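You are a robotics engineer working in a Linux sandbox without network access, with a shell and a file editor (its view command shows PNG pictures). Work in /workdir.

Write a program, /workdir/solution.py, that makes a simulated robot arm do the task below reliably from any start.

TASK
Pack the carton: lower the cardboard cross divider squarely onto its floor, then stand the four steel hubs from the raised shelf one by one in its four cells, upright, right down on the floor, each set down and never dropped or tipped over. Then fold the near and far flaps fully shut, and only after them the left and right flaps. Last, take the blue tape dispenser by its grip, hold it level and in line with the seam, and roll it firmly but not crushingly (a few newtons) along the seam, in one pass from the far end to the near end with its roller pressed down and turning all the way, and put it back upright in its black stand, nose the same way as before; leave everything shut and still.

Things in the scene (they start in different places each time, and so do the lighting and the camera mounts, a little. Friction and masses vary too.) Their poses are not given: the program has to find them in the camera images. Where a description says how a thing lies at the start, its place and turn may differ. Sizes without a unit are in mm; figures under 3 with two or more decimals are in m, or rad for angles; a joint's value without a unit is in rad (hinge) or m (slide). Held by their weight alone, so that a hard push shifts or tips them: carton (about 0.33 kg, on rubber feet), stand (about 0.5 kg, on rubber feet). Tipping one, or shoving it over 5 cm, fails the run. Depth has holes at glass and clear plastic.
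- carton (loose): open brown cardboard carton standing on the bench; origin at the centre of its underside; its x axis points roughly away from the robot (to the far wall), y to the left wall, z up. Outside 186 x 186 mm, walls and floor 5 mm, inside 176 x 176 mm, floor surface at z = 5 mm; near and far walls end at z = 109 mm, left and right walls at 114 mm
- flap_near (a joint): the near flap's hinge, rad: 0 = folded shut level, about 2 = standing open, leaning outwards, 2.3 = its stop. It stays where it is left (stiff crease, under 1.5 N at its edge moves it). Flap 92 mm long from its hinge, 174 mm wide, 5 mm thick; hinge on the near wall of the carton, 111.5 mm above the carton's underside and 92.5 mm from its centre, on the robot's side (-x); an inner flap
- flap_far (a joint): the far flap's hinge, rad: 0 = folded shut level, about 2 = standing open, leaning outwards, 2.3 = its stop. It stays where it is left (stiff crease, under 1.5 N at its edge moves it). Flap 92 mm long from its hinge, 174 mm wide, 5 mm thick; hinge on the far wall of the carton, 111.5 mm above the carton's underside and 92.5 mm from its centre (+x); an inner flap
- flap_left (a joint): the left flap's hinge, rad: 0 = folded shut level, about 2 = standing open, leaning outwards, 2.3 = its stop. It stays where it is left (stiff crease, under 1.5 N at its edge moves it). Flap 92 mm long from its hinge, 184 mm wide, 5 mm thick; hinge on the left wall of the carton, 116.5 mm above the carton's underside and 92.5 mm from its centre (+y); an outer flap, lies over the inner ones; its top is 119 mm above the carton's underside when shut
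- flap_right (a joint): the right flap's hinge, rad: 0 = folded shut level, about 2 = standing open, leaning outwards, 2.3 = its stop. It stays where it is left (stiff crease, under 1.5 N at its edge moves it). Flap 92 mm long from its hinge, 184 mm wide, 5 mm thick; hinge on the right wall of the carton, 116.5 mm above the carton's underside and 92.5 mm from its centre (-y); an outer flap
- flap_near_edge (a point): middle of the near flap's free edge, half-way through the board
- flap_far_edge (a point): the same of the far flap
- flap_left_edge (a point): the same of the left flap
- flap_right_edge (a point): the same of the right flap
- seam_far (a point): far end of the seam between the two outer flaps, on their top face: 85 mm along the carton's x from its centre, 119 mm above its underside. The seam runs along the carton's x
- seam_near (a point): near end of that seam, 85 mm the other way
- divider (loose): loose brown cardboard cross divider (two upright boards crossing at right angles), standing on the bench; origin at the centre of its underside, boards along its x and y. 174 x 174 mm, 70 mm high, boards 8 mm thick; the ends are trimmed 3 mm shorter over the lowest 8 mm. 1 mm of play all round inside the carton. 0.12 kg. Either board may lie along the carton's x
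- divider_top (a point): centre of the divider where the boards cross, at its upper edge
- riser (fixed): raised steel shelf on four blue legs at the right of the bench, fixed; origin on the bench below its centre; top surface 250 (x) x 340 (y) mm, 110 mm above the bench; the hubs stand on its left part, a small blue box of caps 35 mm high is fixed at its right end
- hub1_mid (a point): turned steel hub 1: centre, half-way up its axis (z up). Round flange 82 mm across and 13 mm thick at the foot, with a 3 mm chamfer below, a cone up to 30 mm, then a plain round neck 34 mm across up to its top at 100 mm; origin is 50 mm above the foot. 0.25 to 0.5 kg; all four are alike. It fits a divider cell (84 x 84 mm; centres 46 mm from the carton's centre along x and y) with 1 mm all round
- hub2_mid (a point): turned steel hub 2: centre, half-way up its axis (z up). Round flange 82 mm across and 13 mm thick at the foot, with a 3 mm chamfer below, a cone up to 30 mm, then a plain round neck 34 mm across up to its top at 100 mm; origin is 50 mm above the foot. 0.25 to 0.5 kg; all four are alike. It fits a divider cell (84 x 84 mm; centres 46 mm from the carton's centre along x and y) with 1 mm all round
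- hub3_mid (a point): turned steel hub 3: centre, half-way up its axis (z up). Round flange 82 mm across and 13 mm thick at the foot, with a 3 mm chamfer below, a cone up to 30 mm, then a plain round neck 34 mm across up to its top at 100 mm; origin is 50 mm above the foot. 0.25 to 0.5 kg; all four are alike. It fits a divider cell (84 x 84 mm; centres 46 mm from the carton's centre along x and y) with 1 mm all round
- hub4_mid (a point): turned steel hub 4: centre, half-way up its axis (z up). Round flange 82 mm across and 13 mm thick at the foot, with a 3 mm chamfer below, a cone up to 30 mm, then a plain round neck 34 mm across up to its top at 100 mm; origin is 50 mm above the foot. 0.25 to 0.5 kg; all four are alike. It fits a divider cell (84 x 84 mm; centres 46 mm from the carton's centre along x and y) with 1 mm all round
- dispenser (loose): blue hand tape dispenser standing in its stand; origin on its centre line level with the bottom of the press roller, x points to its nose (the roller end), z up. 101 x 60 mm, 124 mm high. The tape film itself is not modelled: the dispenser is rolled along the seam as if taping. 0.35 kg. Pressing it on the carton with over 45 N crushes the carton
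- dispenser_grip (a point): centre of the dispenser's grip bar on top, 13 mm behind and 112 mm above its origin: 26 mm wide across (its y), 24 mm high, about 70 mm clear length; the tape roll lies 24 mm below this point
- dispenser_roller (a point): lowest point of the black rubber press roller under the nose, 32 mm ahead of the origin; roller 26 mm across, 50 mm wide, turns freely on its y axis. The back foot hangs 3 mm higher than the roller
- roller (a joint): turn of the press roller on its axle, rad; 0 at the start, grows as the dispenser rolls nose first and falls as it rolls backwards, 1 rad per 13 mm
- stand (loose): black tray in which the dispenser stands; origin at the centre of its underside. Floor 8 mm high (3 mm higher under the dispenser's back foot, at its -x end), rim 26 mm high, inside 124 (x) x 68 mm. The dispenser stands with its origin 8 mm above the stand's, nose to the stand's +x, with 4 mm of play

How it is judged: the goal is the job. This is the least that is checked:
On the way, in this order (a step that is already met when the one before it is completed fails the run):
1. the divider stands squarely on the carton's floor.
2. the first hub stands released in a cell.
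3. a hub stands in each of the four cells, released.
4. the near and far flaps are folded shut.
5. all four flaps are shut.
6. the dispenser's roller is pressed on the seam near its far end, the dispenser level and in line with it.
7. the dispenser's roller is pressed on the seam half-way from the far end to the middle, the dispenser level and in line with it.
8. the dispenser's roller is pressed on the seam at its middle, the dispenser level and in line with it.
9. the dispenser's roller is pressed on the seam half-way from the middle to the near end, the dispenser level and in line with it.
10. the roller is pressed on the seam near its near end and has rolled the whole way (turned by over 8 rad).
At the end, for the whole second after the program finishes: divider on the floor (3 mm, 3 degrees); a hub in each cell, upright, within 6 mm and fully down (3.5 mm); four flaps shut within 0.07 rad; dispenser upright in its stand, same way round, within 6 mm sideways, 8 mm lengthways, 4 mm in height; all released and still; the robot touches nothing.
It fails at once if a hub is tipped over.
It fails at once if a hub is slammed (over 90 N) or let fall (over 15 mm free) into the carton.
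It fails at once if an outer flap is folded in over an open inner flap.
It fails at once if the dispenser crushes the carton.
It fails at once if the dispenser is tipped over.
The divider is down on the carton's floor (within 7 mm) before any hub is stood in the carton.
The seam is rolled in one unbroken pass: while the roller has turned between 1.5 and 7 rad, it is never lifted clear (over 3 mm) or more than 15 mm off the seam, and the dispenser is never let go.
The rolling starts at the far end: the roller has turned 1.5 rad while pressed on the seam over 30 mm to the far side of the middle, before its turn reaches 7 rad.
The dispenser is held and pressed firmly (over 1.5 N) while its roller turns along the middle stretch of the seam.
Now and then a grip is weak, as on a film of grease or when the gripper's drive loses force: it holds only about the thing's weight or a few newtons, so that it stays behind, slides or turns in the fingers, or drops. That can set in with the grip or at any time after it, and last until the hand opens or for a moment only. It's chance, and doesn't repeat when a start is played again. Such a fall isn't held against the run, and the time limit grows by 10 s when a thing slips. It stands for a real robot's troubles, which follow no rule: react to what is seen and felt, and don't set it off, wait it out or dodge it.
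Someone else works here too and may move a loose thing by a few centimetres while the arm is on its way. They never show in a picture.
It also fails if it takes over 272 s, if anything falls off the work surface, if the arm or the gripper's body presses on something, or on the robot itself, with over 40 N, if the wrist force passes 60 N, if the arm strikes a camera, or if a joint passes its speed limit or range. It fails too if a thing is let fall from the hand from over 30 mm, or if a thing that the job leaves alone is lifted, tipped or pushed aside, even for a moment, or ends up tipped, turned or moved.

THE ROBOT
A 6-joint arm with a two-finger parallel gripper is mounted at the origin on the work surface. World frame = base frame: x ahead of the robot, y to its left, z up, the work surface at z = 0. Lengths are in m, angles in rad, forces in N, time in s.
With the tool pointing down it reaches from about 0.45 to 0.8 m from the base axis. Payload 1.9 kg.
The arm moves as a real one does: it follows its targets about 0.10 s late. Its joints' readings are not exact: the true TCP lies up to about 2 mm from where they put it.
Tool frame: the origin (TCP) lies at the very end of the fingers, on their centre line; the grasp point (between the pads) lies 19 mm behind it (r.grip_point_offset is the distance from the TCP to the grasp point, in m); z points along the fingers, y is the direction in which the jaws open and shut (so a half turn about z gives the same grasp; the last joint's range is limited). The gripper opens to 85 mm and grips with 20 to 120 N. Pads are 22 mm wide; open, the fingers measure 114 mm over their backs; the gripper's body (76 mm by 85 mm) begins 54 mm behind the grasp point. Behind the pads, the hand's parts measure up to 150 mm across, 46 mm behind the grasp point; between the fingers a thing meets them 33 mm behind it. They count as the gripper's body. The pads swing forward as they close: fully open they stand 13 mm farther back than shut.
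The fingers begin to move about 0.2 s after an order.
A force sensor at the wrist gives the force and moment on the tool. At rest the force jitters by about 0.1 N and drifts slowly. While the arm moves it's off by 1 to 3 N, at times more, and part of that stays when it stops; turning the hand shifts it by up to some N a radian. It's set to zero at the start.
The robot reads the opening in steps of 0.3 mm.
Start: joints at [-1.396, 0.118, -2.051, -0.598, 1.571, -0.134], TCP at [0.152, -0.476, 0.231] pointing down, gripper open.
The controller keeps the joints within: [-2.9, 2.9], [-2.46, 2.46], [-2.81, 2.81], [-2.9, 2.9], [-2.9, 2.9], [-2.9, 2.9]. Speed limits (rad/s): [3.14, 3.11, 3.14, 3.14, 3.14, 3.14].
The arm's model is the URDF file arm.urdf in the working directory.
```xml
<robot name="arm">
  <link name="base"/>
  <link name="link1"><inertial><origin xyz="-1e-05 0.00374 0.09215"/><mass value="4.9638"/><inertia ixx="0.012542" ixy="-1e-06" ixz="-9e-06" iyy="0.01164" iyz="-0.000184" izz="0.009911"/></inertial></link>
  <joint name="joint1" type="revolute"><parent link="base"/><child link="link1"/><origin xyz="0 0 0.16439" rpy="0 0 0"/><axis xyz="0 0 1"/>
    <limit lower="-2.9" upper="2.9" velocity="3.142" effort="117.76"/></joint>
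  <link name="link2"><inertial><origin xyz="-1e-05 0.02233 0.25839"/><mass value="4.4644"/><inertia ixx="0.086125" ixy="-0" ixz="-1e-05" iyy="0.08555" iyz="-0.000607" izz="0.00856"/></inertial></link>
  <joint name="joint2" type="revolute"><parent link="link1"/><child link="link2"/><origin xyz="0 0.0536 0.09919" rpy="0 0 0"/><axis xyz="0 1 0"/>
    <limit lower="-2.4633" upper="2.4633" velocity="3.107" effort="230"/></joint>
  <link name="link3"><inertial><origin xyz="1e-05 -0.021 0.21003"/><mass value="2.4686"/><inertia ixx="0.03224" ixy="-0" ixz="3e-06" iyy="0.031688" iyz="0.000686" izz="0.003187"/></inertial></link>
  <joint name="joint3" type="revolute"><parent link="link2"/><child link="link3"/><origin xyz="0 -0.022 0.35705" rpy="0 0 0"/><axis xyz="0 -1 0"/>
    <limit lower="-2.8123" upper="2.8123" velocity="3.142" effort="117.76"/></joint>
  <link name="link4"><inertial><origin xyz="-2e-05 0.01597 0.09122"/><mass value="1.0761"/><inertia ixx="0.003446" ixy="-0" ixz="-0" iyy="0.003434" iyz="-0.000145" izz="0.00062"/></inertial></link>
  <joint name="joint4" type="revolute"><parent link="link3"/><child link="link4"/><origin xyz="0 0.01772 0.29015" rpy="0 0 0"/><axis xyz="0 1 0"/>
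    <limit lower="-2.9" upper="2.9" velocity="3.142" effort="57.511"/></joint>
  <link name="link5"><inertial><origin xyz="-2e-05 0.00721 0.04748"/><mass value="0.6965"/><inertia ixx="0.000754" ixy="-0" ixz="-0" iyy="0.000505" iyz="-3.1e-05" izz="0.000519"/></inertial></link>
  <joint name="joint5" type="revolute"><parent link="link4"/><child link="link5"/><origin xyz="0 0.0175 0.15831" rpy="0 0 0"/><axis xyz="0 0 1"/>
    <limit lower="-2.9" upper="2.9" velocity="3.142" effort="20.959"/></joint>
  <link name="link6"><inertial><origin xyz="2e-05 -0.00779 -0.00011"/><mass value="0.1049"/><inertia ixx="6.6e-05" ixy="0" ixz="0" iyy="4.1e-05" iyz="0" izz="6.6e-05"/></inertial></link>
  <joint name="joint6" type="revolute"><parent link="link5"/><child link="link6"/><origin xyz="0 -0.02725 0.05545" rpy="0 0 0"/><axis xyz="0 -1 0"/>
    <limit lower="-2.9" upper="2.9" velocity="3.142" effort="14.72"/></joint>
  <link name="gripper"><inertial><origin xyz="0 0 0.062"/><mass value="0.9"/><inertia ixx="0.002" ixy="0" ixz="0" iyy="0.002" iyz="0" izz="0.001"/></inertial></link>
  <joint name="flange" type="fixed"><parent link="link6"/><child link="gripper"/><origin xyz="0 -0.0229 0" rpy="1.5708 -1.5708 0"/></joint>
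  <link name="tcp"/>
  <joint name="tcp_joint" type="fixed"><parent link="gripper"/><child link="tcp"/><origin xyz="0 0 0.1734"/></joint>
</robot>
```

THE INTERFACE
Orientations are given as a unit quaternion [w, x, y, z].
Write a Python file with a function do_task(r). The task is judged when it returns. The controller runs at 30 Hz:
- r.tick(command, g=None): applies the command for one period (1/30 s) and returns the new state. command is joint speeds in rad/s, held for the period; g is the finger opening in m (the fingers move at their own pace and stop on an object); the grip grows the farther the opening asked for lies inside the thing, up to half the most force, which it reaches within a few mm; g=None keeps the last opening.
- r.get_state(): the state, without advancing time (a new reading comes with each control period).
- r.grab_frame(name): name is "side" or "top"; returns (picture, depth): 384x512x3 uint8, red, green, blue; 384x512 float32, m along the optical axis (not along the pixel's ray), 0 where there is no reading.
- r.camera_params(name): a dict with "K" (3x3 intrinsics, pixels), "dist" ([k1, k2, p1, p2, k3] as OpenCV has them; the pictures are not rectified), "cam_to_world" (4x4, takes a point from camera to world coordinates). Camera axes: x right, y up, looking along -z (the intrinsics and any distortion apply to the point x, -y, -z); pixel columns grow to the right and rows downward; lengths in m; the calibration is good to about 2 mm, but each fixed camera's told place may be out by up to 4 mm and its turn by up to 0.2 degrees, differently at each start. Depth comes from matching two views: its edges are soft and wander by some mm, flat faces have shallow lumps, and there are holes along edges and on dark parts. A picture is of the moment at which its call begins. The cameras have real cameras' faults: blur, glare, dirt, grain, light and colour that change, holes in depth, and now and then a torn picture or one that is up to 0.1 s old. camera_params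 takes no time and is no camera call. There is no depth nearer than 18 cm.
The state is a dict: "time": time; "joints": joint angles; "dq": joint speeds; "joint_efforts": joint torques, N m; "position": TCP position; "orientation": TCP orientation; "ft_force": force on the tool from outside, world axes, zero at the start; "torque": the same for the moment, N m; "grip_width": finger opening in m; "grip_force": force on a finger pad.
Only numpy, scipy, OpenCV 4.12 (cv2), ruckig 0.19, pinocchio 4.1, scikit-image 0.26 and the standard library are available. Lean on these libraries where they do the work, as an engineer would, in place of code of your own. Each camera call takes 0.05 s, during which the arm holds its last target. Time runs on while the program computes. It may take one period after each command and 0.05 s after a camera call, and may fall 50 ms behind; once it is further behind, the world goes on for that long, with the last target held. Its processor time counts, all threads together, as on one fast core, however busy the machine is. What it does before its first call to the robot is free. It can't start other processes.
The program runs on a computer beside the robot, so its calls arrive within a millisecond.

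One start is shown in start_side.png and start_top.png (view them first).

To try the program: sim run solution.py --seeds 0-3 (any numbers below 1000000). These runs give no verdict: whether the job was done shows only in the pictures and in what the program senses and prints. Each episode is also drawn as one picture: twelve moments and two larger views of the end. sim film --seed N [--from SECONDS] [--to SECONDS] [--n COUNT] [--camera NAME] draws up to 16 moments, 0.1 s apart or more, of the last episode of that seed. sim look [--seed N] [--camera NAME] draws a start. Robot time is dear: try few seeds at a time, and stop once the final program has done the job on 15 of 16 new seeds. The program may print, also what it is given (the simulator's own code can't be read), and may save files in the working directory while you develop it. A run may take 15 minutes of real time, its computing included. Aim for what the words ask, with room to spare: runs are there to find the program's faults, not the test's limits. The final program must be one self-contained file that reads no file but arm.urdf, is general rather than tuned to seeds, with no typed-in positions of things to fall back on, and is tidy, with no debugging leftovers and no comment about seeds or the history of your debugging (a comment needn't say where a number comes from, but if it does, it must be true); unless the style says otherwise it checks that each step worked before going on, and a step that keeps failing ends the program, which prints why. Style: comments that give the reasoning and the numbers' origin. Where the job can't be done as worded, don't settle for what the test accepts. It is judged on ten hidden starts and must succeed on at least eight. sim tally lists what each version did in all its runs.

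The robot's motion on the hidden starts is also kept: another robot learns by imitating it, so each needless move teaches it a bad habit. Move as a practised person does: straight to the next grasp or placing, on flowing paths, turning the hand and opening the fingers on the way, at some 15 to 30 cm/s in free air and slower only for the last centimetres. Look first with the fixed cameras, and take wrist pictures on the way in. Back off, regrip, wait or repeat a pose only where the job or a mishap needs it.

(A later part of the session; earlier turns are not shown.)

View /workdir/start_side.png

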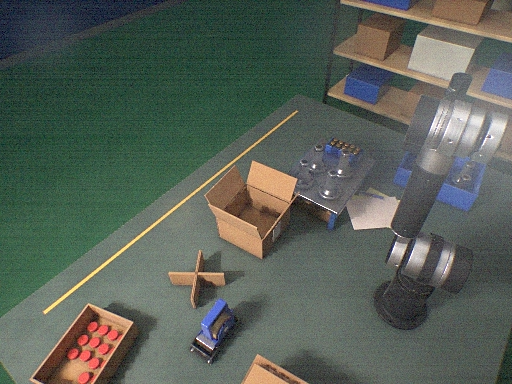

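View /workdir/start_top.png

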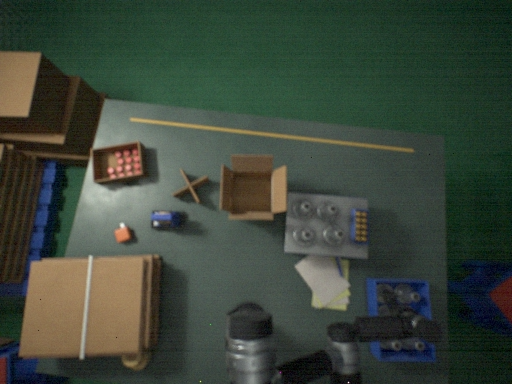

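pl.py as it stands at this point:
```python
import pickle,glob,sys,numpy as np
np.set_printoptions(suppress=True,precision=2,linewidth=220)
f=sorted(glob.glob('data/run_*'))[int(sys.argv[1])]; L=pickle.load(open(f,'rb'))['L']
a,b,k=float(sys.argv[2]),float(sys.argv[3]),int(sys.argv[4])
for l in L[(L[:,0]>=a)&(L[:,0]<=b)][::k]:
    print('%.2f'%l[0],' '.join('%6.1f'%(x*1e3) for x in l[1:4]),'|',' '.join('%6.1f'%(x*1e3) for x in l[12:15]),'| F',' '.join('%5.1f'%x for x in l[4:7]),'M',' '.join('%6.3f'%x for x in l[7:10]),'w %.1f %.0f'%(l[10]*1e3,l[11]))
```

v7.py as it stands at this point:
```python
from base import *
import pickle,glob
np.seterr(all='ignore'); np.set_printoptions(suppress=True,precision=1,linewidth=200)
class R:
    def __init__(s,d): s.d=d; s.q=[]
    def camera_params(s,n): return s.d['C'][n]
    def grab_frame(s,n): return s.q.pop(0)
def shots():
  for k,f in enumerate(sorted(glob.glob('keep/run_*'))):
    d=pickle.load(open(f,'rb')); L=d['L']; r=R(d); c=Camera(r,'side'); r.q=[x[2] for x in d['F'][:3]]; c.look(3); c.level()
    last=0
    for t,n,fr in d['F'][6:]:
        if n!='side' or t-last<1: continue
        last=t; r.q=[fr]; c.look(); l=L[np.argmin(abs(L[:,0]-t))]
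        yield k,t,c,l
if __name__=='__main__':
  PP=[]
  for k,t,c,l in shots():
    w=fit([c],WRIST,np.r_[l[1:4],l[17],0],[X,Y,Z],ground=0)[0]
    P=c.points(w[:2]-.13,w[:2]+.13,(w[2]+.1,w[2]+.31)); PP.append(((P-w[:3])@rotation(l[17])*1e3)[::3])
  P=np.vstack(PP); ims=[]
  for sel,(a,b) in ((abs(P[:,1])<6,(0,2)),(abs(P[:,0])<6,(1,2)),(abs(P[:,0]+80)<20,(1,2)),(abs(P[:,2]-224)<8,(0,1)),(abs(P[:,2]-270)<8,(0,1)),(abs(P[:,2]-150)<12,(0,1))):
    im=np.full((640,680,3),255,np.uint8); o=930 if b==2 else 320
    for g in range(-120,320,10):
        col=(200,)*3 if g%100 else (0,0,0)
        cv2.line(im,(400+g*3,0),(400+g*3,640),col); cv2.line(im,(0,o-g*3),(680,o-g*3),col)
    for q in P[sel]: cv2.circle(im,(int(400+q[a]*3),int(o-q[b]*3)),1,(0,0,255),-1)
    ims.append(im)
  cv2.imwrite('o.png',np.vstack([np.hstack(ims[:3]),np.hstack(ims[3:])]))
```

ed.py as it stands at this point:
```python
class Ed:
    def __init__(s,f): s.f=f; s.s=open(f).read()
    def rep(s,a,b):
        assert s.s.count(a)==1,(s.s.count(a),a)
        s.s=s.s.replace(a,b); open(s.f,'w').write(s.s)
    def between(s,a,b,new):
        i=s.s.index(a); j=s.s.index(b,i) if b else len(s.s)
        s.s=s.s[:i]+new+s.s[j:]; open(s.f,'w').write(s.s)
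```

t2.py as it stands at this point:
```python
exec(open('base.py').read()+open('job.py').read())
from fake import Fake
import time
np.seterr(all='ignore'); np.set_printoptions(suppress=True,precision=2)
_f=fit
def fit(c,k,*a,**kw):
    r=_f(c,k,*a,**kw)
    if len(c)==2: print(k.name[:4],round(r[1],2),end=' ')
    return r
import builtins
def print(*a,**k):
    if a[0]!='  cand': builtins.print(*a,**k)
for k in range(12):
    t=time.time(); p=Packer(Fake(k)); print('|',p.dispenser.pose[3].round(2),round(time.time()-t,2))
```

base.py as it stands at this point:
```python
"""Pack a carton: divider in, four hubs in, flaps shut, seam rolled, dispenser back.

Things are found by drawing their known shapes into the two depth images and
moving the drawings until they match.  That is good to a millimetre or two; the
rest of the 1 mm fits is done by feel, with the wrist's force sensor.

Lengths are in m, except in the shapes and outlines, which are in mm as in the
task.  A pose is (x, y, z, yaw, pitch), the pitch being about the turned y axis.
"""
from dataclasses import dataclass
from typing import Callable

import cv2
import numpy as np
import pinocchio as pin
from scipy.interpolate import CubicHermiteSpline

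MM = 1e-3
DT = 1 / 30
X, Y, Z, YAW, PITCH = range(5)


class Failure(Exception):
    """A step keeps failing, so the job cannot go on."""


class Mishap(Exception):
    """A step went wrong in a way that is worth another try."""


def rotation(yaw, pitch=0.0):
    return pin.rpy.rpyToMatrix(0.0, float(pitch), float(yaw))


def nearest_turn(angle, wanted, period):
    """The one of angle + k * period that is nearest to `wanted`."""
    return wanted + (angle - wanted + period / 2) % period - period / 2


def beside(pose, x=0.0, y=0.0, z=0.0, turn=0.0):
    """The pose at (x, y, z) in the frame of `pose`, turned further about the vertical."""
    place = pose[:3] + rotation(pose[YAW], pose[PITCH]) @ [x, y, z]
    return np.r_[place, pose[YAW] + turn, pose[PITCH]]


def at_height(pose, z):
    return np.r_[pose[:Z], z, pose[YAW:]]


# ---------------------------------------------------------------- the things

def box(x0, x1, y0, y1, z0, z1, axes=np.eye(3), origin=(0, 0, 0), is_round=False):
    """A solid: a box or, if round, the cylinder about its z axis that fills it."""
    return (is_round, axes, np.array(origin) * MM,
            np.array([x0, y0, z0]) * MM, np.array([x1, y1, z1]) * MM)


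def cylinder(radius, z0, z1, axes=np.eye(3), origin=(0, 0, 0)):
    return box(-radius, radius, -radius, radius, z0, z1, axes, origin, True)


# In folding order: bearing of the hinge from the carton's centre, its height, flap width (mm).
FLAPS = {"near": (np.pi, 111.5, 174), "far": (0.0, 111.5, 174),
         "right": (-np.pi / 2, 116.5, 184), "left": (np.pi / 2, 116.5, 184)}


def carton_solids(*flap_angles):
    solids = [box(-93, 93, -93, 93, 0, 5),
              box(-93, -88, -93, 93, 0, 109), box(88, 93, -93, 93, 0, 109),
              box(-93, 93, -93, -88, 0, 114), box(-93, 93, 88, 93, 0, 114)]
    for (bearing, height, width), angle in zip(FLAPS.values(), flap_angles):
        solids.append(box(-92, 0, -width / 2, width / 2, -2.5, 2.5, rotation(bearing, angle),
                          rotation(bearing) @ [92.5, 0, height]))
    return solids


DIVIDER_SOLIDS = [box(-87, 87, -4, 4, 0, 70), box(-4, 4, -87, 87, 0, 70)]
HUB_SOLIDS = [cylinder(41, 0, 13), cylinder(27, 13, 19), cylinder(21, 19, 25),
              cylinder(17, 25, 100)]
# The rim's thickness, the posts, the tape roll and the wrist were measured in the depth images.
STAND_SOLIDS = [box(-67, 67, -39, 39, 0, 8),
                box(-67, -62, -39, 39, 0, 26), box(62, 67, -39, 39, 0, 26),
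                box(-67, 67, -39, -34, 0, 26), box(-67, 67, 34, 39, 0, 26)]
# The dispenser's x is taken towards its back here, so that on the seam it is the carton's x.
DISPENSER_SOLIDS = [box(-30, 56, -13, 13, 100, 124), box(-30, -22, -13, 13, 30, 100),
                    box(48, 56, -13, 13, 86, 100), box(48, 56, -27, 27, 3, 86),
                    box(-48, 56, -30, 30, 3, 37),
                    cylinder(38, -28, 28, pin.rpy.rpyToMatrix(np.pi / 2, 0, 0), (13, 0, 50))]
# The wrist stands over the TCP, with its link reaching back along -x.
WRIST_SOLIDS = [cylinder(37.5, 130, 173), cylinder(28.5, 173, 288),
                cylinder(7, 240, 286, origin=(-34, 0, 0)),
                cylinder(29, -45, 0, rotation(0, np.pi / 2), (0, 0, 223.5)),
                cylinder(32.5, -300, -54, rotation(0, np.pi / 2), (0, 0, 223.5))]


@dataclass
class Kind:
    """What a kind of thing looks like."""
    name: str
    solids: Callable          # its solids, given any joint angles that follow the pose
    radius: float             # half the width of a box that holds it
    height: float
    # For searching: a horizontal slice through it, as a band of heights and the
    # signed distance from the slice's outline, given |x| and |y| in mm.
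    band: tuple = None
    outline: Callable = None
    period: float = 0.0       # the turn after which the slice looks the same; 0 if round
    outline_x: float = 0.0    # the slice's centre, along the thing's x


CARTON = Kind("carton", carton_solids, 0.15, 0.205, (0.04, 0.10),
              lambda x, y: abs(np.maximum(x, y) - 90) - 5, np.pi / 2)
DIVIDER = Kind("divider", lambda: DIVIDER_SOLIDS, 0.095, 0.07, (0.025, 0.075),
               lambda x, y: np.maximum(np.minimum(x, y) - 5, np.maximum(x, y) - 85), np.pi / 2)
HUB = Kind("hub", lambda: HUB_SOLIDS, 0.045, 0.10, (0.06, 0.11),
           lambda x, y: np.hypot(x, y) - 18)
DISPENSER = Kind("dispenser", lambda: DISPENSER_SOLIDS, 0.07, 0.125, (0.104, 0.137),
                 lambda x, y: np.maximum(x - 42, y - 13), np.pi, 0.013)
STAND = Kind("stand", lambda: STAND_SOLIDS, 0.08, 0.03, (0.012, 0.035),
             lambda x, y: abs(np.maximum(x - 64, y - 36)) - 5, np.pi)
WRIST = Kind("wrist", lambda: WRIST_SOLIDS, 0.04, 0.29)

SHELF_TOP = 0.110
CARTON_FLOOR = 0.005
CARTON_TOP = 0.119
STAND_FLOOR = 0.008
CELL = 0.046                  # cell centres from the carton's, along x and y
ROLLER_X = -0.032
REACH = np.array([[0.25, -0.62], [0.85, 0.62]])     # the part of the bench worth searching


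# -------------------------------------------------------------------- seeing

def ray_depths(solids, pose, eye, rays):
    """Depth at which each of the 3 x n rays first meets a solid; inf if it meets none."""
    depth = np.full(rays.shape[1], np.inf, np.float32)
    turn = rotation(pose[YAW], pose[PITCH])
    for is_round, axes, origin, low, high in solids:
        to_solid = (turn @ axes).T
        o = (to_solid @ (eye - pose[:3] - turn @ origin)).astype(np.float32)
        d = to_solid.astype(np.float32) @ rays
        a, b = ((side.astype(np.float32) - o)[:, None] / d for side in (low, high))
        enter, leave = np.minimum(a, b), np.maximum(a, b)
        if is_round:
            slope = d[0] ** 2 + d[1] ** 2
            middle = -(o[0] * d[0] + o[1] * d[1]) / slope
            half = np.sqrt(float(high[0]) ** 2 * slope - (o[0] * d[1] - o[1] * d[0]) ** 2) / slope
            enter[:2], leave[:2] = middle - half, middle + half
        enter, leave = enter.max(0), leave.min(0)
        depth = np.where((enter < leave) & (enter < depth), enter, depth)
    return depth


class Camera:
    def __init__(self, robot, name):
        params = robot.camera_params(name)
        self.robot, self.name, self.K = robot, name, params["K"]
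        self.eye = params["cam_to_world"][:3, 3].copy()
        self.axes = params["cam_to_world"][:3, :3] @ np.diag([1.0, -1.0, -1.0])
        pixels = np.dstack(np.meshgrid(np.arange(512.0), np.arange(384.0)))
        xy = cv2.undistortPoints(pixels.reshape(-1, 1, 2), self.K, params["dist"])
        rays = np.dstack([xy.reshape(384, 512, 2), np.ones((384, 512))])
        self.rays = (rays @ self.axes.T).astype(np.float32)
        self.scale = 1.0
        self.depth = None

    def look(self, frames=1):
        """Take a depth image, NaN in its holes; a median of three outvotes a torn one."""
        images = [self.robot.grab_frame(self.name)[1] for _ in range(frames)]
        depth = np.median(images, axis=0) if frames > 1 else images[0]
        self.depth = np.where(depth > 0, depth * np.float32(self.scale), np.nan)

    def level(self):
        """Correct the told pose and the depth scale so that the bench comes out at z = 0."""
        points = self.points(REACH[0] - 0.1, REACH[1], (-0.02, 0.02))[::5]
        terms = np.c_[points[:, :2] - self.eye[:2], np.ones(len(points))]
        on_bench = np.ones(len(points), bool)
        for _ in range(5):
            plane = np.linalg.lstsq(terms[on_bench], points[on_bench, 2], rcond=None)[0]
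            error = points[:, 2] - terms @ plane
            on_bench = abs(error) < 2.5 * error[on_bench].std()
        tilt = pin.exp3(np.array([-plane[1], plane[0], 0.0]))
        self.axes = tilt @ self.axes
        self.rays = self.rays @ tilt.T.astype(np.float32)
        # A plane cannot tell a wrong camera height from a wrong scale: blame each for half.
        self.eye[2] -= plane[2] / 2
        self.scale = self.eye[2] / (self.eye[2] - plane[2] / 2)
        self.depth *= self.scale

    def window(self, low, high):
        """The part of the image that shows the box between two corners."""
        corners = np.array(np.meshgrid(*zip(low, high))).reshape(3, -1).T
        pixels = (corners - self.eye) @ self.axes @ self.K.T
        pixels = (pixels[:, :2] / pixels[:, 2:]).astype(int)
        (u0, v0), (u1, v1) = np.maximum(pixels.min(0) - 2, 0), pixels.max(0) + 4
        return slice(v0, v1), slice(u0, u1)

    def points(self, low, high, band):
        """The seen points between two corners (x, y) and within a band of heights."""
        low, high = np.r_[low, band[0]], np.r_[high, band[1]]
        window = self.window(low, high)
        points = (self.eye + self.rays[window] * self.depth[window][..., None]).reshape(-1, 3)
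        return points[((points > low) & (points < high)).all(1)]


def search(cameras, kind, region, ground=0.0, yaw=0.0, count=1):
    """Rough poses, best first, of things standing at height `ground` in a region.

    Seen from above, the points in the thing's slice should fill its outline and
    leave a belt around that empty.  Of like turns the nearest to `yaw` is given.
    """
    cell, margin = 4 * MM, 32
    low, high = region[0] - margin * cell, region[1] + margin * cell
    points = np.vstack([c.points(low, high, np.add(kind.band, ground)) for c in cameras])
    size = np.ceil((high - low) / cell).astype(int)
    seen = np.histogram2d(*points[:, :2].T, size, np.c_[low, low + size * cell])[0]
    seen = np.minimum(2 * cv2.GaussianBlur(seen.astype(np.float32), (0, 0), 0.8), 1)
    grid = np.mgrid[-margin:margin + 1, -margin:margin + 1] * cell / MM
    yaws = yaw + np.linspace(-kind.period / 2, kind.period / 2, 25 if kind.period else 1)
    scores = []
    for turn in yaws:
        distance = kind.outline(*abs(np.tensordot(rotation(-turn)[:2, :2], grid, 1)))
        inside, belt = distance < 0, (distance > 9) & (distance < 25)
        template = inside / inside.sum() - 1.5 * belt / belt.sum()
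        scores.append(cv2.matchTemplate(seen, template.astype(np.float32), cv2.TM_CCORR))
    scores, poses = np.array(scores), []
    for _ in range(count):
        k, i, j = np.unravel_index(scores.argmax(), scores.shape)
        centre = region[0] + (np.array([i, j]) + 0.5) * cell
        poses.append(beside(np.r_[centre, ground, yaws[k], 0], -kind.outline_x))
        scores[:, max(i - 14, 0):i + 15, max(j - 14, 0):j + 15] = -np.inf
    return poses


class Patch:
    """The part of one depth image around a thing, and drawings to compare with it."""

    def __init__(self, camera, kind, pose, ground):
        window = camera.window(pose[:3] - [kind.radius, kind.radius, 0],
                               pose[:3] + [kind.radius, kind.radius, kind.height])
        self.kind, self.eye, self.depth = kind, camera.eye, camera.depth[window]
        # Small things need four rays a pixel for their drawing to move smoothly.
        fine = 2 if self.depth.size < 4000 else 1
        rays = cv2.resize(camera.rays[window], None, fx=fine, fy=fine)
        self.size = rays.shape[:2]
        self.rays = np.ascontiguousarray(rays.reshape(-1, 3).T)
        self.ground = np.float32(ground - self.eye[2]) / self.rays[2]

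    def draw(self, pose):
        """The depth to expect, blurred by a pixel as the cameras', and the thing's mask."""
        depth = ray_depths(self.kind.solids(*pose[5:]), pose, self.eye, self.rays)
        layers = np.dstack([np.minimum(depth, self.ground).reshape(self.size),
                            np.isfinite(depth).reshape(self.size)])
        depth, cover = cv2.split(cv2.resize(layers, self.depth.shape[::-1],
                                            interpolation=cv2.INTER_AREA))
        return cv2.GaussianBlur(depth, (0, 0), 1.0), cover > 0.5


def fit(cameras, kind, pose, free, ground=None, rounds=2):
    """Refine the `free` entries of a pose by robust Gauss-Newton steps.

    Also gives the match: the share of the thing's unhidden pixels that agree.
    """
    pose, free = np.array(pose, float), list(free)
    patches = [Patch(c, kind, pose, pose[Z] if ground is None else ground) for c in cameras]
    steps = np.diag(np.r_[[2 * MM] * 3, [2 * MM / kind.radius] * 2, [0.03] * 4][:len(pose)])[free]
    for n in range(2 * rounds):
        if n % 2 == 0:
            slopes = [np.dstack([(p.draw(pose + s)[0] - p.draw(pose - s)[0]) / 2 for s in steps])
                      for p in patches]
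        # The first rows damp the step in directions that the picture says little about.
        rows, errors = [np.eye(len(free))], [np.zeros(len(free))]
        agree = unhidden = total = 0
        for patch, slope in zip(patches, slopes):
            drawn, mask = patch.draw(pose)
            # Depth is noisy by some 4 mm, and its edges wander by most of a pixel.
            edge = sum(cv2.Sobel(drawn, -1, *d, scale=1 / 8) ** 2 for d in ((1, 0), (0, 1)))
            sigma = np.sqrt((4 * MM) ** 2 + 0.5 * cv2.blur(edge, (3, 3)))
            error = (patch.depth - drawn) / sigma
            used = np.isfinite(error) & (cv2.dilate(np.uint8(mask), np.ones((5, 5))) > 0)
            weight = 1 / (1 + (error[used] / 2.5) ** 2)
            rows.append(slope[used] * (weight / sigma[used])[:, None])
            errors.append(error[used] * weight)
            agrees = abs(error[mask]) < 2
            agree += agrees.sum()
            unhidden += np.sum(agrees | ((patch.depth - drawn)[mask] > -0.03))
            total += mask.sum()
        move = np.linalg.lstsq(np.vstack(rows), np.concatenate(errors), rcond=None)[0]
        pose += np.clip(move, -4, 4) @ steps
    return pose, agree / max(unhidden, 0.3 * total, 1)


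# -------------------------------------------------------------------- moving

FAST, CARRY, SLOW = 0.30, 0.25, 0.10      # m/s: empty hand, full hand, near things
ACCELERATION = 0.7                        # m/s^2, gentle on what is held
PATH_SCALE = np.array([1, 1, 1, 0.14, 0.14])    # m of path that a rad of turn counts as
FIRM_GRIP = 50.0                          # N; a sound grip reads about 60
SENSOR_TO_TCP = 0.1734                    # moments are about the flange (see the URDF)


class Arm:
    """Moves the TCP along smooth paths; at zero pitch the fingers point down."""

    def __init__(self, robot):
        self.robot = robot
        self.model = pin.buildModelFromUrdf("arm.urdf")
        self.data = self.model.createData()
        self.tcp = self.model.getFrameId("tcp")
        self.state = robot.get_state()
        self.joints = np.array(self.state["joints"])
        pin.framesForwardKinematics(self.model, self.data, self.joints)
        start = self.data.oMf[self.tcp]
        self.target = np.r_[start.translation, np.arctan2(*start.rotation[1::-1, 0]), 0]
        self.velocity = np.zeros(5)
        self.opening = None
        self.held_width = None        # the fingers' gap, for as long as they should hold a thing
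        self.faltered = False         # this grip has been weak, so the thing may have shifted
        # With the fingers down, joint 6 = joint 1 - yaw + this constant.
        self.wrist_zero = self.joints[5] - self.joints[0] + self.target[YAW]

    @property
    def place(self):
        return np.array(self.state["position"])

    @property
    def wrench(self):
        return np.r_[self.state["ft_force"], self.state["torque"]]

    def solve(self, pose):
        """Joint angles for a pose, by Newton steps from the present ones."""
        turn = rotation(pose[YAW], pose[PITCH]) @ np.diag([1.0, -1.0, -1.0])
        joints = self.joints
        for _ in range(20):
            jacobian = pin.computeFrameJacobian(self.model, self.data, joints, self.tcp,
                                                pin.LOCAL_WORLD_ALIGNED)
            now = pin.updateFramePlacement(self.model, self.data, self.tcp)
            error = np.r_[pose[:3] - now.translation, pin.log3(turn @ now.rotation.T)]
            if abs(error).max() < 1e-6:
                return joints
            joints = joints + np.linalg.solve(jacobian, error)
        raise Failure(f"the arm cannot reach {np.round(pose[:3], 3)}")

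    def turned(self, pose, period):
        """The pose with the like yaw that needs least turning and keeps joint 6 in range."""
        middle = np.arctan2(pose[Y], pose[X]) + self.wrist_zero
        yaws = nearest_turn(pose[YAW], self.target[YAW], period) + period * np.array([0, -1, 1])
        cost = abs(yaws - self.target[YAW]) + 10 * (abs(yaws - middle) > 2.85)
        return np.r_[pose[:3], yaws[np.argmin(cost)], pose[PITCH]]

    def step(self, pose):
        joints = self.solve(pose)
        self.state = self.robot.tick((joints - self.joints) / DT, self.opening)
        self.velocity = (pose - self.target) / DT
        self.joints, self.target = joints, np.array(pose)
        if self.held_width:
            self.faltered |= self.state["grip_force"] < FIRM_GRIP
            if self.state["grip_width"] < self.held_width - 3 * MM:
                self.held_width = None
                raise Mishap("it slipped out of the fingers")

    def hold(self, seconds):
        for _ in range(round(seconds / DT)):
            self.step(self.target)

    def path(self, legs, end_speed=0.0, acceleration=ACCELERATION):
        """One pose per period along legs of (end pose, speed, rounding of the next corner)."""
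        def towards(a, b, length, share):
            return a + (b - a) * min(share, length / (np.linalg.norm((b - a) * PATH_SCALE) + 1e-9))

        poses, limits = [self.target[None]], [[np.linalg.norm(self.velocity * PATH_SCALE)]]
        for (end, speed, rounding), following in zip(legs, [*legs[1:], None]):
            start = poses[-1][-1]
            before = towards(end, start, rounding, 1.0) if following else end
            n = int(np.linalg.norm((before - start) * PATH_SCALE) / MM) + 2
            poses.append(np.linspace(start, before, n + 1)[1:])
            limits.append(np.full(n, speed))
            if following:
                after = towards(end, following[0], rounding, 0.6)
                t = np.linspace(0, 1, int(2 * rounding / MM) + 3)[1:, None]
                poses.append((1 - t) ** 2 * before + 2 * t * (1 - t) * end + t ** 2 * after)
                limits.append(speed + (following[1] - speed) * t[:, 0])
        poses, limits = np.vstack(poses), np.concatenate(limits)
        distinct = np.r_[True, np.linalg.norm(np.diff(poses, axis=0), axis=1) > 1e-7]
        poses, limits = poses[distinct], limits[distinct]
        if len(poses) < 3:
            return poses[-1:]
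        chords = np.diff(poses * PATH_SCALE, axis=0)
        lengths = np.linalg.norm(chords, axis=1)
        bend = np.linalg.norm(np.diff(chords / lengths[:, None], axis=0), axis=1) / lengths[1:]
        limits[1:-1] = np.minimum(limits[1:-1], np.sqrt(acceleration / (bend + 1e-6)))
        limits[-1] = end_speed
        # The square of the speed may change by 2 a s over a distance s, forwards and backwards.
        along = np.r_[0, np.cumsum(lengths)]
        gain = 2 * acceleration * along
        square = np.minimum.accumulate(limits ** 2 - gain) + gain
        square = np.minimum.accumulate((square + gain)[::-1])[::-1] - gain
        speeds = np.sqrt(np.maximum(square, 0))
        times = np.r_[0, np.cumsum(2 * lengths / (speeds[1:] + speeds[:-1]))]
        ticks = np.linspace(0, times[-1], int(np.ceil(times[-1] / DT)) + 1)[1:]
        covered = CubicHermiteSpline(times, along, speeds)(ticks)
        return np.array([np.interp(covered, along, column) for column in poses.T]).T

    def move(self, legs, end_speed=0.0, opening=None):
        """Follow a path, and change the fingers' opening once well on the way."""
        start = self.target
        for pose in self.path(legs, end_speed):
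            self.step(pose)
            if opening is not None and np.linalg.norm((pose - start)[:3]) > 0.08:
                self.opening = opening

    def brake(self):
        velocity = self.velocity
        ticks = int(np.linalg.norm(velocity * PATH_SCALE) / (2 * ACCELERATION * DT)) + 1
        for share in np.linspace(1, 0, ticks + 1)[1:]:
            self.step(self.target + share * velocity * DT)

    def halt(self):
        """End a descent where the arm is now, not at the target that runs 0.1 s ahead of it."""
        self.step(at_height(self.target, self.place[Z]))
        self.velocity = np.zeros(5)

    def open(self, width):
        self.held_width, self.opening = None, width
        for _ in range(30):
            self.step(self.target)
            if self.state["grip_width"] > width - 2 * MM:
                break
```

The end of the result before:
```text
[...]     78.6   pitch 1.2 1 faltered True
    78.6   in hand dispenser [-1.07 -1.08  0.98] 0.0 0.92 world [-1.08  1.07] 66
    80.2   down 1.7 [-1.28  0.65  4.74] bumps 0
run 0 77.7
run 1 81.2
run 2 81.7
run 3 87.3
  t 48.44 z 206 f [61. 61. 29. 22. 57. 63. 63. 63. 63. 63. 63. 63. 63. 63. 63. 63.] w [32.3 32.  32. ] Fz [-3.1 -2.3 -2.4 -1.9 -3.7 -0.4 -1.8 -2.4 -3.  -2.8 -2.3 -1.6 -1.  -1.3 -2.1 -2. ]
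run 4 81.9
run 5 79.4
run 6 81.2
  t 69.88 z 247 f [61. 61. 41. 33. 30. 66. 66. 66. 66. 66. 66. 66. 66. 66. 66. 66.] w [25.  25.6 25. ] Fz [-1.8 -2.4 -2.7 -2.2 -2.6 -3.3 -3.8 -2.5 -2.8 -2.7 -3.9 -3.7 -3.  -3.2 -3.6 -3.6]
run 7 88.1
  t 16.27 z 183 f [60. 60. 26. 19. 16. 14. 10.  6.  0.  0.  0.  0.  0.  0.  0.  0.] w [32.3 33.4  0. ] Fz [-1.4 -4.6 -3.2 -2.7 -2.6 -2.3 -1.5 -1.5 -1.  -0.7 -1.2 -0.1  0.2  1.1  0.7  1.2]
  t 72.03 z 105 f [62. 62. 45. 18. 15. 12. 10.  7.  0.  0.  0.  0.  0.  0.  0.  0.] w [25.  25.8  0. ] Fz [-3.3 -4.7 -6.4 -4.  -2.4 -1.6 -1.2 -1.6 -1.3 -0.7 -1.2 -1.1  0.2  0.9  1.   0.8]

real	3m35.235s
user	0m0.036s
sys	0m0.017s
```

```bash
cd /workdir; cp data/run_* keep/; python3 pl.py 7 53.6 54.9 1; echo; python3 pl.py 6 51.5 52.3 1; grep -B4 -A4 blocked out_5-12.txt; grep -A1 "cand carton" out_5-12.txt | grep carton; sim film --seed 9 --from 53.8 --to 54.7 --n 6
```

```text
53.62  443.9  -11.8  244.3 |  437.3   -6.9  241.4 | F  -1.5   0.9  -1.0 M -0.011  0.037 -0.006 w 0.0 0
53.66  439.9  -10.5  243.3 |  434.2   -6.1  239.5 | F  -1.7   0.1  -2.1 M  0.009  0.042  0.002 w 0.0 0
53.69  436.5   -9.5  241.9 |  431.9   -5.4  237.4 | F  -0.2   0.5  -2.4 M -0.002  0.043 -0.003 w 0.0 0
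53.73  433.7   -8.6  240.1 |  430.2   -4.9  235.0 | F  -1.0  -0.1  -0.6 M  0.009  0.057 -0.004 w 0.0 0
53.76  431.5   -8.0  237.9 |  429.1   -4.6  232.3 | F  -0.6   0.2  -0.6 M  0.012  0.046 -0.001 w 0.0 0
53.79  430.0   -7.5  235.4 |  428.5   -4.4  229.3 | F  -0.7   1.0  -1.0 M  0.010  0.043 -0.008 w 0.0 0
53.83  429.0   -7.3  233.2 |  428.4   -4.3  225.9 | F  -0.9   0.8   0.5 M  0.006  0.053 -0.006 w 0.0 0
53.86  428.7   -7.1  230.8 |  428.4   -4.3  221.8 | F  -1.6   0.8   1.3 M  0.008  0.038 -0.001 w 0.0 0
53.89  428.7   -7.1  227.8 |  428.4   -4.3  218.0 | F  -0.9  -0.2   2.4 M  0.014  0.003  0.002 w 0.0 0
53.98  428.0   -7.0  219.1 |  428.4   -4.3  215.0 | F   0.3   0.4  -2.3 M -0.000 -0.003  0.000 w 0.0 0
54.01  427.6   -6.9  216.7 |  427.2   -4.4  212.0 | F   0.4  -0.7  -1.6 M  0.002  0.011 -0.003 w 0.0 0
54.04  427.4   -6.9  214.8 |  426.1   -4.4  208.8 | F   0.4  -0.9  -0.2 M  0.008 -0.023  0.018 w 0.0 0
54.08  427.2   -6.8  212.8 |  425.0   -4.4  205.5 | F   0.3  -0.9   0.4 M -0.009 -0.018  0.002 w 0.0 0
54.11  426.6   -6.7  210.2 |  424.2   -4.5  201.5 | F  -0.5  -0.0   0.5 M  0.004 -0.004  0.001 w 0.0 0
54.14  426.0   -6.6  206.9 |  423.9   -4.5  196.8 | F  -0.5   0.5   0.1 M  0.005  0.011  0.013 w 0.0 0
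54.17  425.4   -6.5  203.0 |  423.9   -4.5  192.2 | F  -0.1   0.7  -0.0 M -0.005  0.022  0.009 w 0.0 0
54.21  425.0   -6.5  198.6 |  424.2   -4.5  188.3 | F  -0.9   0.7  -0.7 M  0.006  0.020 -0.008 w 0.0 0
54.24  424.7   -6.4  194.1 |  425.0   -4.4  185.3 | F  -1.1   0.1  -0.7 M  0.015  0.039 -0.003 w 0.0 0
54.27  424.7   -6.4  189.9 |  426.4   -4.3  183.1 | F  -0.8   0.1  -1.8 M  0.009  0.041 -0.004 w 0.0 0
54.31  425.4   -6.3  186.5 |  428.3   -4.1  181.3 | F  -1.2  -0.1  -0.8 M  0.006  0.034 -0.007 w 0.0 0
54.34  426.6   -6.2  183.9 |  430.9   -3.9  180.2 | F  -0.2   0.2   0.0 M -0.026 -0.051 -0.002 w 0.0 0
54.38  427.8   -5.9  181.3 |  434.3   -3.6  179.6 | F  -1.0  -0.1  -0.8 M -0.010  0.033 -0.005 w 0.0 0
54.41  429.8   -5.5  179.4 |  438.6   -3.2  179.5 | F  -1.3   0.3  -0.7 M -0.004  0.063  0.010 w 0.0 0
54.44  432.8   -5.1  178.4 |  443.5   -2.8  179.5 | F  -2.0  -0.3  -0.6 M -0.002  0.061  0.001 w 0.0 0
54.48  437.1   -4.8  178.2 |  448.4   -2.4  179.5 | F  -0.5  -1.1  -0.1 M -0.002  0.044  0.003 w 0.0 0
54.51  442.5   -4.6  179.0 |  453.4   -2.0  179.5 | F -21.5  -0.3  31.1 M  0.080  3.475  0.006 w -0.0 16
54.54  449.1   -4.4  181.3 |  458.4   -1.6  179.5 | F -28.5   3.2  53.7 M  0.681  4.690  0.055 w -0.0 24
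54.58  454.5   -4.3  182.4 |  458.4   -1.6  179.0 | F   1.5   1.0   2.7 M  0.055 -0.028  0.002 w -0.0 0
54.61  457.4   -4.1  182.0 |  458.4   -1.6  179.0 | F   0.3   0.6   1.0 M -0.015  0.046 -0.006 w -0.0 0
54.64  458.4   -4.0  181.2 |  458.4   -1.6  179.4 | F  -0.4   0.1  -0.1 M -0.031  0.089  0.006 w -0.0 0
54.67  458.2   -3.8  180.4 |  458.4   -1.6  180.5 | F   0.5   0.2  -0.9 M -0.015 -0.013  0.001 w -0.0 0
54.71  457.5   -3.6  179.9 |  458.4   -1.6  182.4 | F  -0.4   0.0  -1.5 M  0.008  0.011  0.002 w -0.0 0
54.74  456.7   -3.3  179.8 |  458.4   -1.6  185.0 | F   0.1  -0.4  -1.5 M -0.008  0.007 -0.006 w 0.0 0
54.77  456.2   -3.0  180.9 |  458.4   -1.6  188.4 | F  -0.6  -0.2  -1.9 M  0.002  0.003  0.003 w 0.0 0
54.81  456.0   -2.8  183.3 |  458.4   -1.6  192.5 | F  -0.4  -0.3  -1.4 M  0.011  0.005 -0.012 w 0.0 0
54.84  456.1   -2.7  186.8 |  458.4   -1.6  197.3 | F  -0.9  -0.4  -0.4 M  0.013 -0.011  0.004 w 0.0 0
54.88  456.2   -2.7  191.2 |  458.2   -1.6  202.9 | F  -1.0  -0.8  -1.1 M  0.001 -0.003  0.004 w 0.0 0

51.52  420.4   -4.6  210.4 |  418.3   -2.7  201.3 | F  -1.1   0.3   1.3 M -0.010 -0.031  0.012 w 0.0 0
51.56  420.0   -4.5  207.1 |  418.1   -2.8  196.6 | F  -0.9   0.3   1.7 M -0.007 -0.004 -0.003 w 0.0 0
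51.59  419.6   -4.5  203.1 |  418.1   -2.8  192.1 | F  -1.6   0.6   1.5 M -0.004 -0.015 -0.003 w 0.0 0
51.62  419.2   -4.4  198.7 |  418.4   -2.8  188.3 | F  -0.3   0.7   1.0 M -0.017 -0.011 -0.007 w 0.0 0
51.66  419.0   -4.4  194.2 |  419.2   -2.9  185.3 | F  -0.0   0.6   0.4 M  0.004  0.009  0.005 w 0.0 0
51.69  419.0   -4.4  190.1 |  420.6   -3.0  183.1 | F  -0.5  -0.6   0.3 M -0.011  0.007  0.007 w 0.0 0
51.73  419.6   -4.5  186.7 |  422.5   -3.1  181.4 | F  -0.8  -0.4  -0.4 M  0.016  0.024  0.002 w 0.0 0
51.76  420.9   -4.7  184.1 |  425.0   -3.3  180.2 | F  -0.4  -0.2   1.2 M -0.015 -0.074 -0.010 w 0.0 0
51.79  422.1   -4.8  181.6 |  428.4   -3.6  179.6 | F  -0.8  -0.7  -0.1 M -0.020  0.004  0.002 w 0.0 0
51.83  424.0   -4.9  179.7 |  432.6   -4.0  179.5 | F  -1.1  -0.4  -0.8 M -0.002  0.024 -0.002 w 0.0 0
51.86  427.0   -5.2  178.7 |  437.4   -4.4  179.5 | F  -1.4   0.1  -0.1 M  0.000  0.030 -0.006 w 0.0 0
51.89  431.1   -5.6  178.5 |  442.3   -4.8  179.5 | F  -3.8   0.0   3.3 M  0.055  0.620 -0.002 w -0.0 2
51.92  436.6   -6.1  179.5 |  447.2   -5.2  179.5 | F -28.5   3.0  43.2 M  0.410  4.458 -0.004 w -0.0 21
51.96  442.9   -6.7  181.3 |  452.2   -5.6  179.5 | F  -1.7   0.8  -2.0 M  0.101  0.171  0.005 w -0.0 1
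51.99  448.0   -7.3  182.1 |  452.2   -5.6  179.5 | F  -0.4   0.2   2.1 M  0.016  0.059  0.003 w -0.0 1
52.02  450.9   -7.6  182.0 |  452.2   -5.6  179.5 | F   0.4   0.0   2.2 M  0.011  0.012  0.004 w -0.0 0
52.06  452.1   -7.7  181.5 |  452.2   -5.6  179.9 | F  -0.5   0.2   1.5 M -0.009  0.025 -0.005 w -0.0 0
52.09  452.0   -7.6  180.9 |  452.2   -5.6  181.0 | F  -0.2   0.5   0.4 M -0.019 -0.040 -0.001 w -0.0 0
52.12  451.3   -7.3  180.4 |  452.2   -5.6  182.9 | F  -0.2  -0.0  -0.3 M -0.014 -0.023  0.005 w -0.0 0
52.16  450.5   -7.0  180.4 |  452.2   -5.6  185.5 | F  -0.2   0.3  -0.7 M -0.010 -0.018 -0.003 w 0.0 0
52.19  450.0   -6.7  181.5 |  452.2   -5.6  188.8 | F  -0.4  -0.1  -0.8 M -0.002 -0.014  0.005 w 0.0 0
52.23  449.8   -6.5  183.9 |  452.2   -5.6  192.9 | F  -0.4  -0.3   0.2 M  0.004 -0.018  0.002 w 0.0 0
52.26  449.9   -6.4  187.4 |  452.1   -5.6  197.7 | F  -0.6  -0.1  -0.1 M  0.008 -0.026  0.014 w 0.0 0
52.29  450.0   -6.4  191.8 |  452.0   -5.6  203.2 | F   0.7   0.3  -0.3 M -0.014 -0.023 -0.009 w 0.0 0
    51.9   down 0.9 [-2.21 -0.78  5.28] bumps 0
    51.9   ended off [0. 0.]
    53.9   wrist [-0.36 -3.71  3.09] 0.96
    53.9   check carton [ 0.54 -0.17 -0.15] [2.16 1.9  1.97 1.95] 0.96
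    54.5 Mishap in fold: the flap is blocked.
    55.5   wrist [-1.21 -3.13  3.17] 0.98
    55.5   check carton [-0.06 -0.06  0.05] [2.1  1.9  1.97 1.95] 0.95
    57.7 flap 0 0.3 [-12.53  -0.24  12.86]
    59.4   wrist [-1.57 -3.49  2.49] 0.98
--
    49.3   down 0.5 [-0.32 -0.39  3.95] bumps 0
    49.3   ended off [-0.01  0.02]
    51.3   wrist [ 2.49 -1.52  2.11] 0.96
    51.3   check carton [ 0.06 -0.14  0.15] [2.14 1.87 1.98 2.04] 0.96
    52.0 Mishap in fold: the flap is blocked.
    53.0   wrist [ 0.77 -1.15  1.17] 0.97
    53.0   check carton [ 0.19 -0.14 -0.16] [2.06 1.87 1.98 2.04] 0.95
    55.1 flap 0 0.3 [-12.66   0.64  13.65]
    56.8   wrist [-1.6  -1.23  0.92] 0.99
    0.0   cand carton [570.55 -26.22   0.  ] [-0.06  0.    1.95  1.91  2.    2.07] 0.99
    0.0   cand carton [557.97  83.79   0.  ] [-0.04  0.    1.94  2.12  1.96  1.94] 0.99
    0.0   cand carton [577.65  50.35   0.  ] [-0.07  0.    1.96  2.07  1.94  1.96] 0.97
    0.0   cand carton [573.86  13.09   0.  ] [0.06 0.   2.04 2.11 2.11 1.94] 0.97
    0.0   cand carton [594.58  13.75   0.  ] [0.08 0.   2.09 1.9  1.97 1.95] 0.99
    0.0   cand carton [574.34  -0.83   0.  ] [-0.1   0.    1.96  1.96  2.14  2.  ] 0.96
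    0.0   cand carton [ 538.6  -100.02    0.  ] [-0.13  0.    1.98  2.09  1.86  1.92] 0.98
    0.0   cand carton [585.64 -16.06   0.  ] [-0.09  0.    2.09  1.87  1.98  2.04] 0.99
picture: /workdir/pics/part_2_9.png
```

```bash
cd /workdir; cat > v11.py <<'E'
from v7 import *
import base
S=[]
for k,t,c,l in shots():
    if abs(l[10]-.025)<.001 and l[16]==0 and l[11]<64:
        w,m=fit([c],WRIST,np.r_[l[1:4],l[17],0],[X,Y,Z],ground=0)
        import copy
        S.append((copy.copy(c),beside(np.r_[w[:2],l[3]-.001,l[15],0],-.013,0,-.095)))
pickle.dump(S,open('disp.pkl','wb'))
T=[]
for c,p in S[:8]:
    P=Patch(c,DISPENSER,p,0); d,m=P.draw(p); r=P.depth-d
    im=cv2.applyColorMap(np.clip((np.nan_to_num(r)+.02)/.04*255,0,255).astype(np.uint8),cv2.COLORMAP_TURBO); im[np.isnan(r)]=0; im[~m]//=2
    T.append(cv2.resize(im,(255,300),interpolation=cv2.INTER_NEAREST))
P=np.vstack([(c.points(p[:2]-.08,p[:2]+.08,(p[2]-.01,p[2]+.13))-p[:3])@rotation(p[3])*1e3 for c,p in S]); ims=[]
for sel,(a,b) in ((abs(P[:,1])<9,(0,2)),((abs(P[:,1])>17)&(abs(P[:,1])<23),(0,2)),((abs(P[:,1])>27)&(abs(P[:,1])<32),(0,2))):
    im=np.full((640,680,3),255,np.uint8); o=600
    for g in range(-80,150,10):
        cv2.line(im,(340+g*4,0),(340+g*4,640),(200,)*3 if g else (0,0,0)); cv2.line(im,(0,o-g*4),(680,o-g*4),(200,)*3 if g else (0,0,0))
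    for q in P[sel]: cv2.circle(im,(int(340+q[a]*4),int(o-q[b]*4)),1,(0,0,255),-1)
    ims.append(im)
cv2.imwrite('o.png',np.vstack([np.hstack(T),np.hstack(ims)]))
E
python3 v11.py
```

View /workdir/o.png

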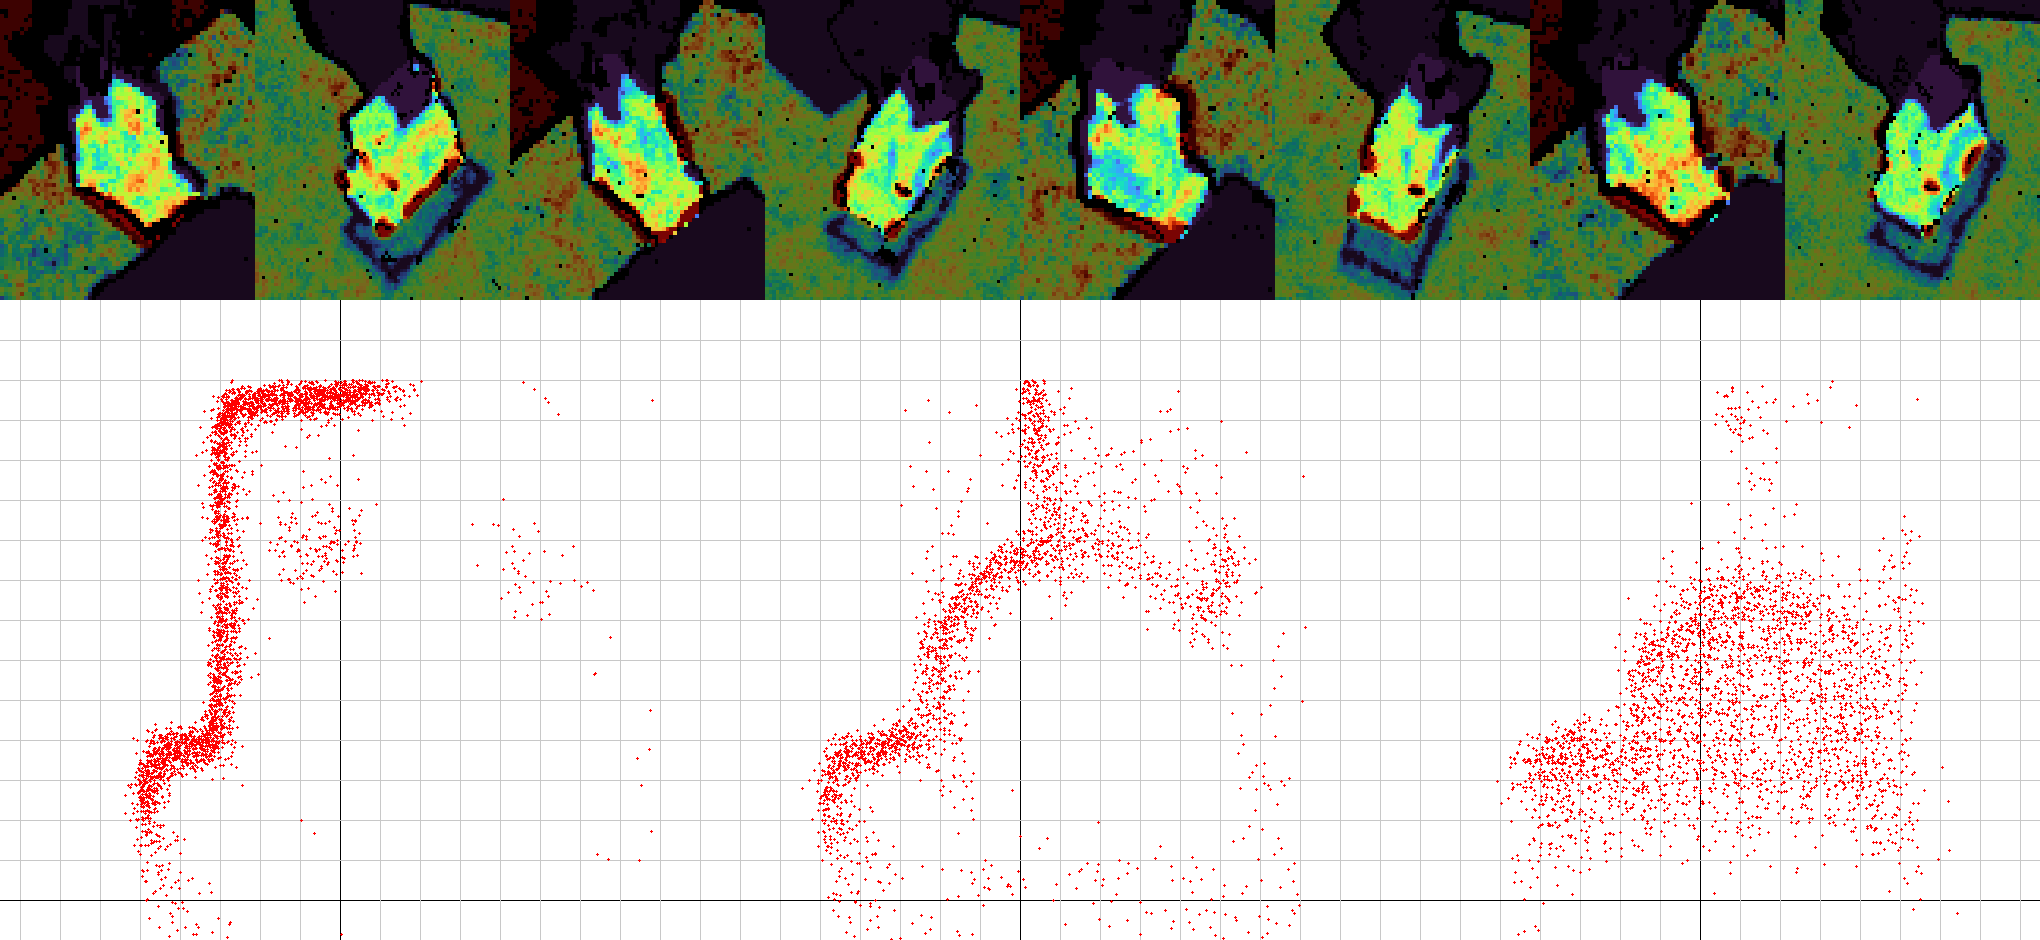

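```bash
cd /workdir; python3 - <<'E'
from ed import Ed
b=Ed('base.py'); j=Ed('job.py')
b.between('DISPENSER_SOLIDS = [','# The wrist stands','''ALONG_Y = rotation(np.pi / 2, np.pi / 2)
DISPENSER_SOLIDS = [box(-30, 56, -13, 13, 100, 124), box(-30, -22, -13, 13, 30, 100),
                    box(48, 56, -13, 13, 86, 100), box(48, 56, -27, 27, 3, 86),
                    box(-49, -22, -30, 30, 20, 37), box(-40, 56, -30, 30, 11, 39),
                    cylinder(38, -28, 28, ALONG_Y, (13, 0, 50)),
                    cylinder(13, -25, 25, ALONG_Y, (-32, 0, 13))]
''')
E
cat > v12.py <<'E'
from v7 import *
S=pickle.load(open('disp.pkl','rb')) if 0 else []
import copy
o=[]
for k,t,c,l in shots():
    if abs(l[10]-.025)<.001 and l[16]==0 and l[11]<64:
        w,m=fit([c],WRIST,np.r_[l[1:4],l[17],0],[X,Y,Z],ground=0)
        p=beside(np.r_[w[:2],l[3],l[15],0],-.013,0,-.095)
        a,m=fit([c],DISPENSER,p,[X,Y,Z,PITCH],ground=0); q,_=fit([c],DISPENSER,p,[X,Y,Z],ground=0)
        o.append(np.r_[rotation(-p[3])@(q-p)[:3]*1e3,a[4]*57,m*100,l[3]>.2])
o=np.array(o)
for s in(0,1): print(o[o[:,-1]==s].mean(0),o[o[:,-1]==s].std(0))
E
python3 v12.py; grep -h -B0 "pitch" out_5-12.txt | awk '{printf "%s%s", $3, (NR%7?" ":"\n")}'; OMP_NUM_THREADS=1 python3 t2.py
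```

```text
[ 0.2 -0.9 -0.   0.4 93.9  0. ] [0.7 0.9 0.9 0.5 0.7 0. ]
[ 1.8  1.   0.2 -0.1 94.3  1. ] [1.3 0.8 0.5 1.3 1.3 0. ]
-1.3  -0.7  -1.9  -3.1
 -3.1  -1.9  0.2 
3.6  0.2  0.0  -1.6
 0.3  0.5  0.5 
2.0  -1.8  1.3  0.7
 -1.9  -0.5  -0.4 
1.5  1.8  2.0  -1.7
 -0.9  1.4  1.0 
1.7  -1.7  -0.7  -3.4
 -1.2  -0.1  0.7 
2.2  1.6  -0.4  0.1
 -0.5  -0.7  -0.7 
1.2  1.7  2.0  -0.5
 -0.6  0.8  -0.1 
0.2  0.1  1.5  -0.8
 1.1  -0.9  1.2 cart 0.99 divi 0.99 disp 0.87 disp 0.99 hub 1.0 hub 0.98 hub 0.97 hub 0.98 | 4.56 0.38
cart 0.99 divi 1.0 disp 0.98 disp 0.85 hub 0.97 hub 0.98 hub 1.0 hub 0.98 | -1.59 0.4
cart 0.98 divi 1.0 disp 0.98 disp 0.86 hub 0.98 hub 1.0 hub 0.98 hub 0.97 | -1.36 0.39
cart 1.0 divi 1.0 disp 0.98 disp 0.85 hub 0.98 hub 0.99 hub 0.97 hub 0.99 | -1.42 0.39
cart 0.99 divi 0.99 disp 0.97 disp 0.84 hub 1.0 hub 0.97 hub 0.99 hub 0.99 | -1.48 0.4
cart 0.99 divi 1.0 disp 0.87 disp 0.98 hub 1.0 hub 0.99 hub 0.97 hub 1.0 | 4.65 0.39
cart 0.99 divi 1.0 disp 0.99 disp 0.86 hub 0.99 hub 1.0 hub 0.98 hub 0.98 | -1.44 0.37
cart 0.96 divi 0.96 disp 0.96 disp 0.87 hub 0.98 hub 0.98 hub 0.98 hub 0.98 | -1.56 0.39
cart 0.99 divi 0.99 disp 0.97 disp 0.84 hub 0.98 hub 1.0 hub 0.98 hub 1.0 | -1.4 0.38
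cart 0.98 divi 1.0 disp 0.99 disp 0.86 hub 1.0 hub 0.99 hub 0.96 hub 0.98 | -1.58 0.39
cart 0.97 divi 0.91 disp 0.96 disp 0.83 hub 0.98 hub 0.99 hub 0.99 hub 0.99 | -1.36 0.4
cart 0.98 divi 0.98 disp 0.97 disp 0.85 hub 0.95 hub 0.95 hub 0.97 hub 0.92 | -1.44 0.38
```

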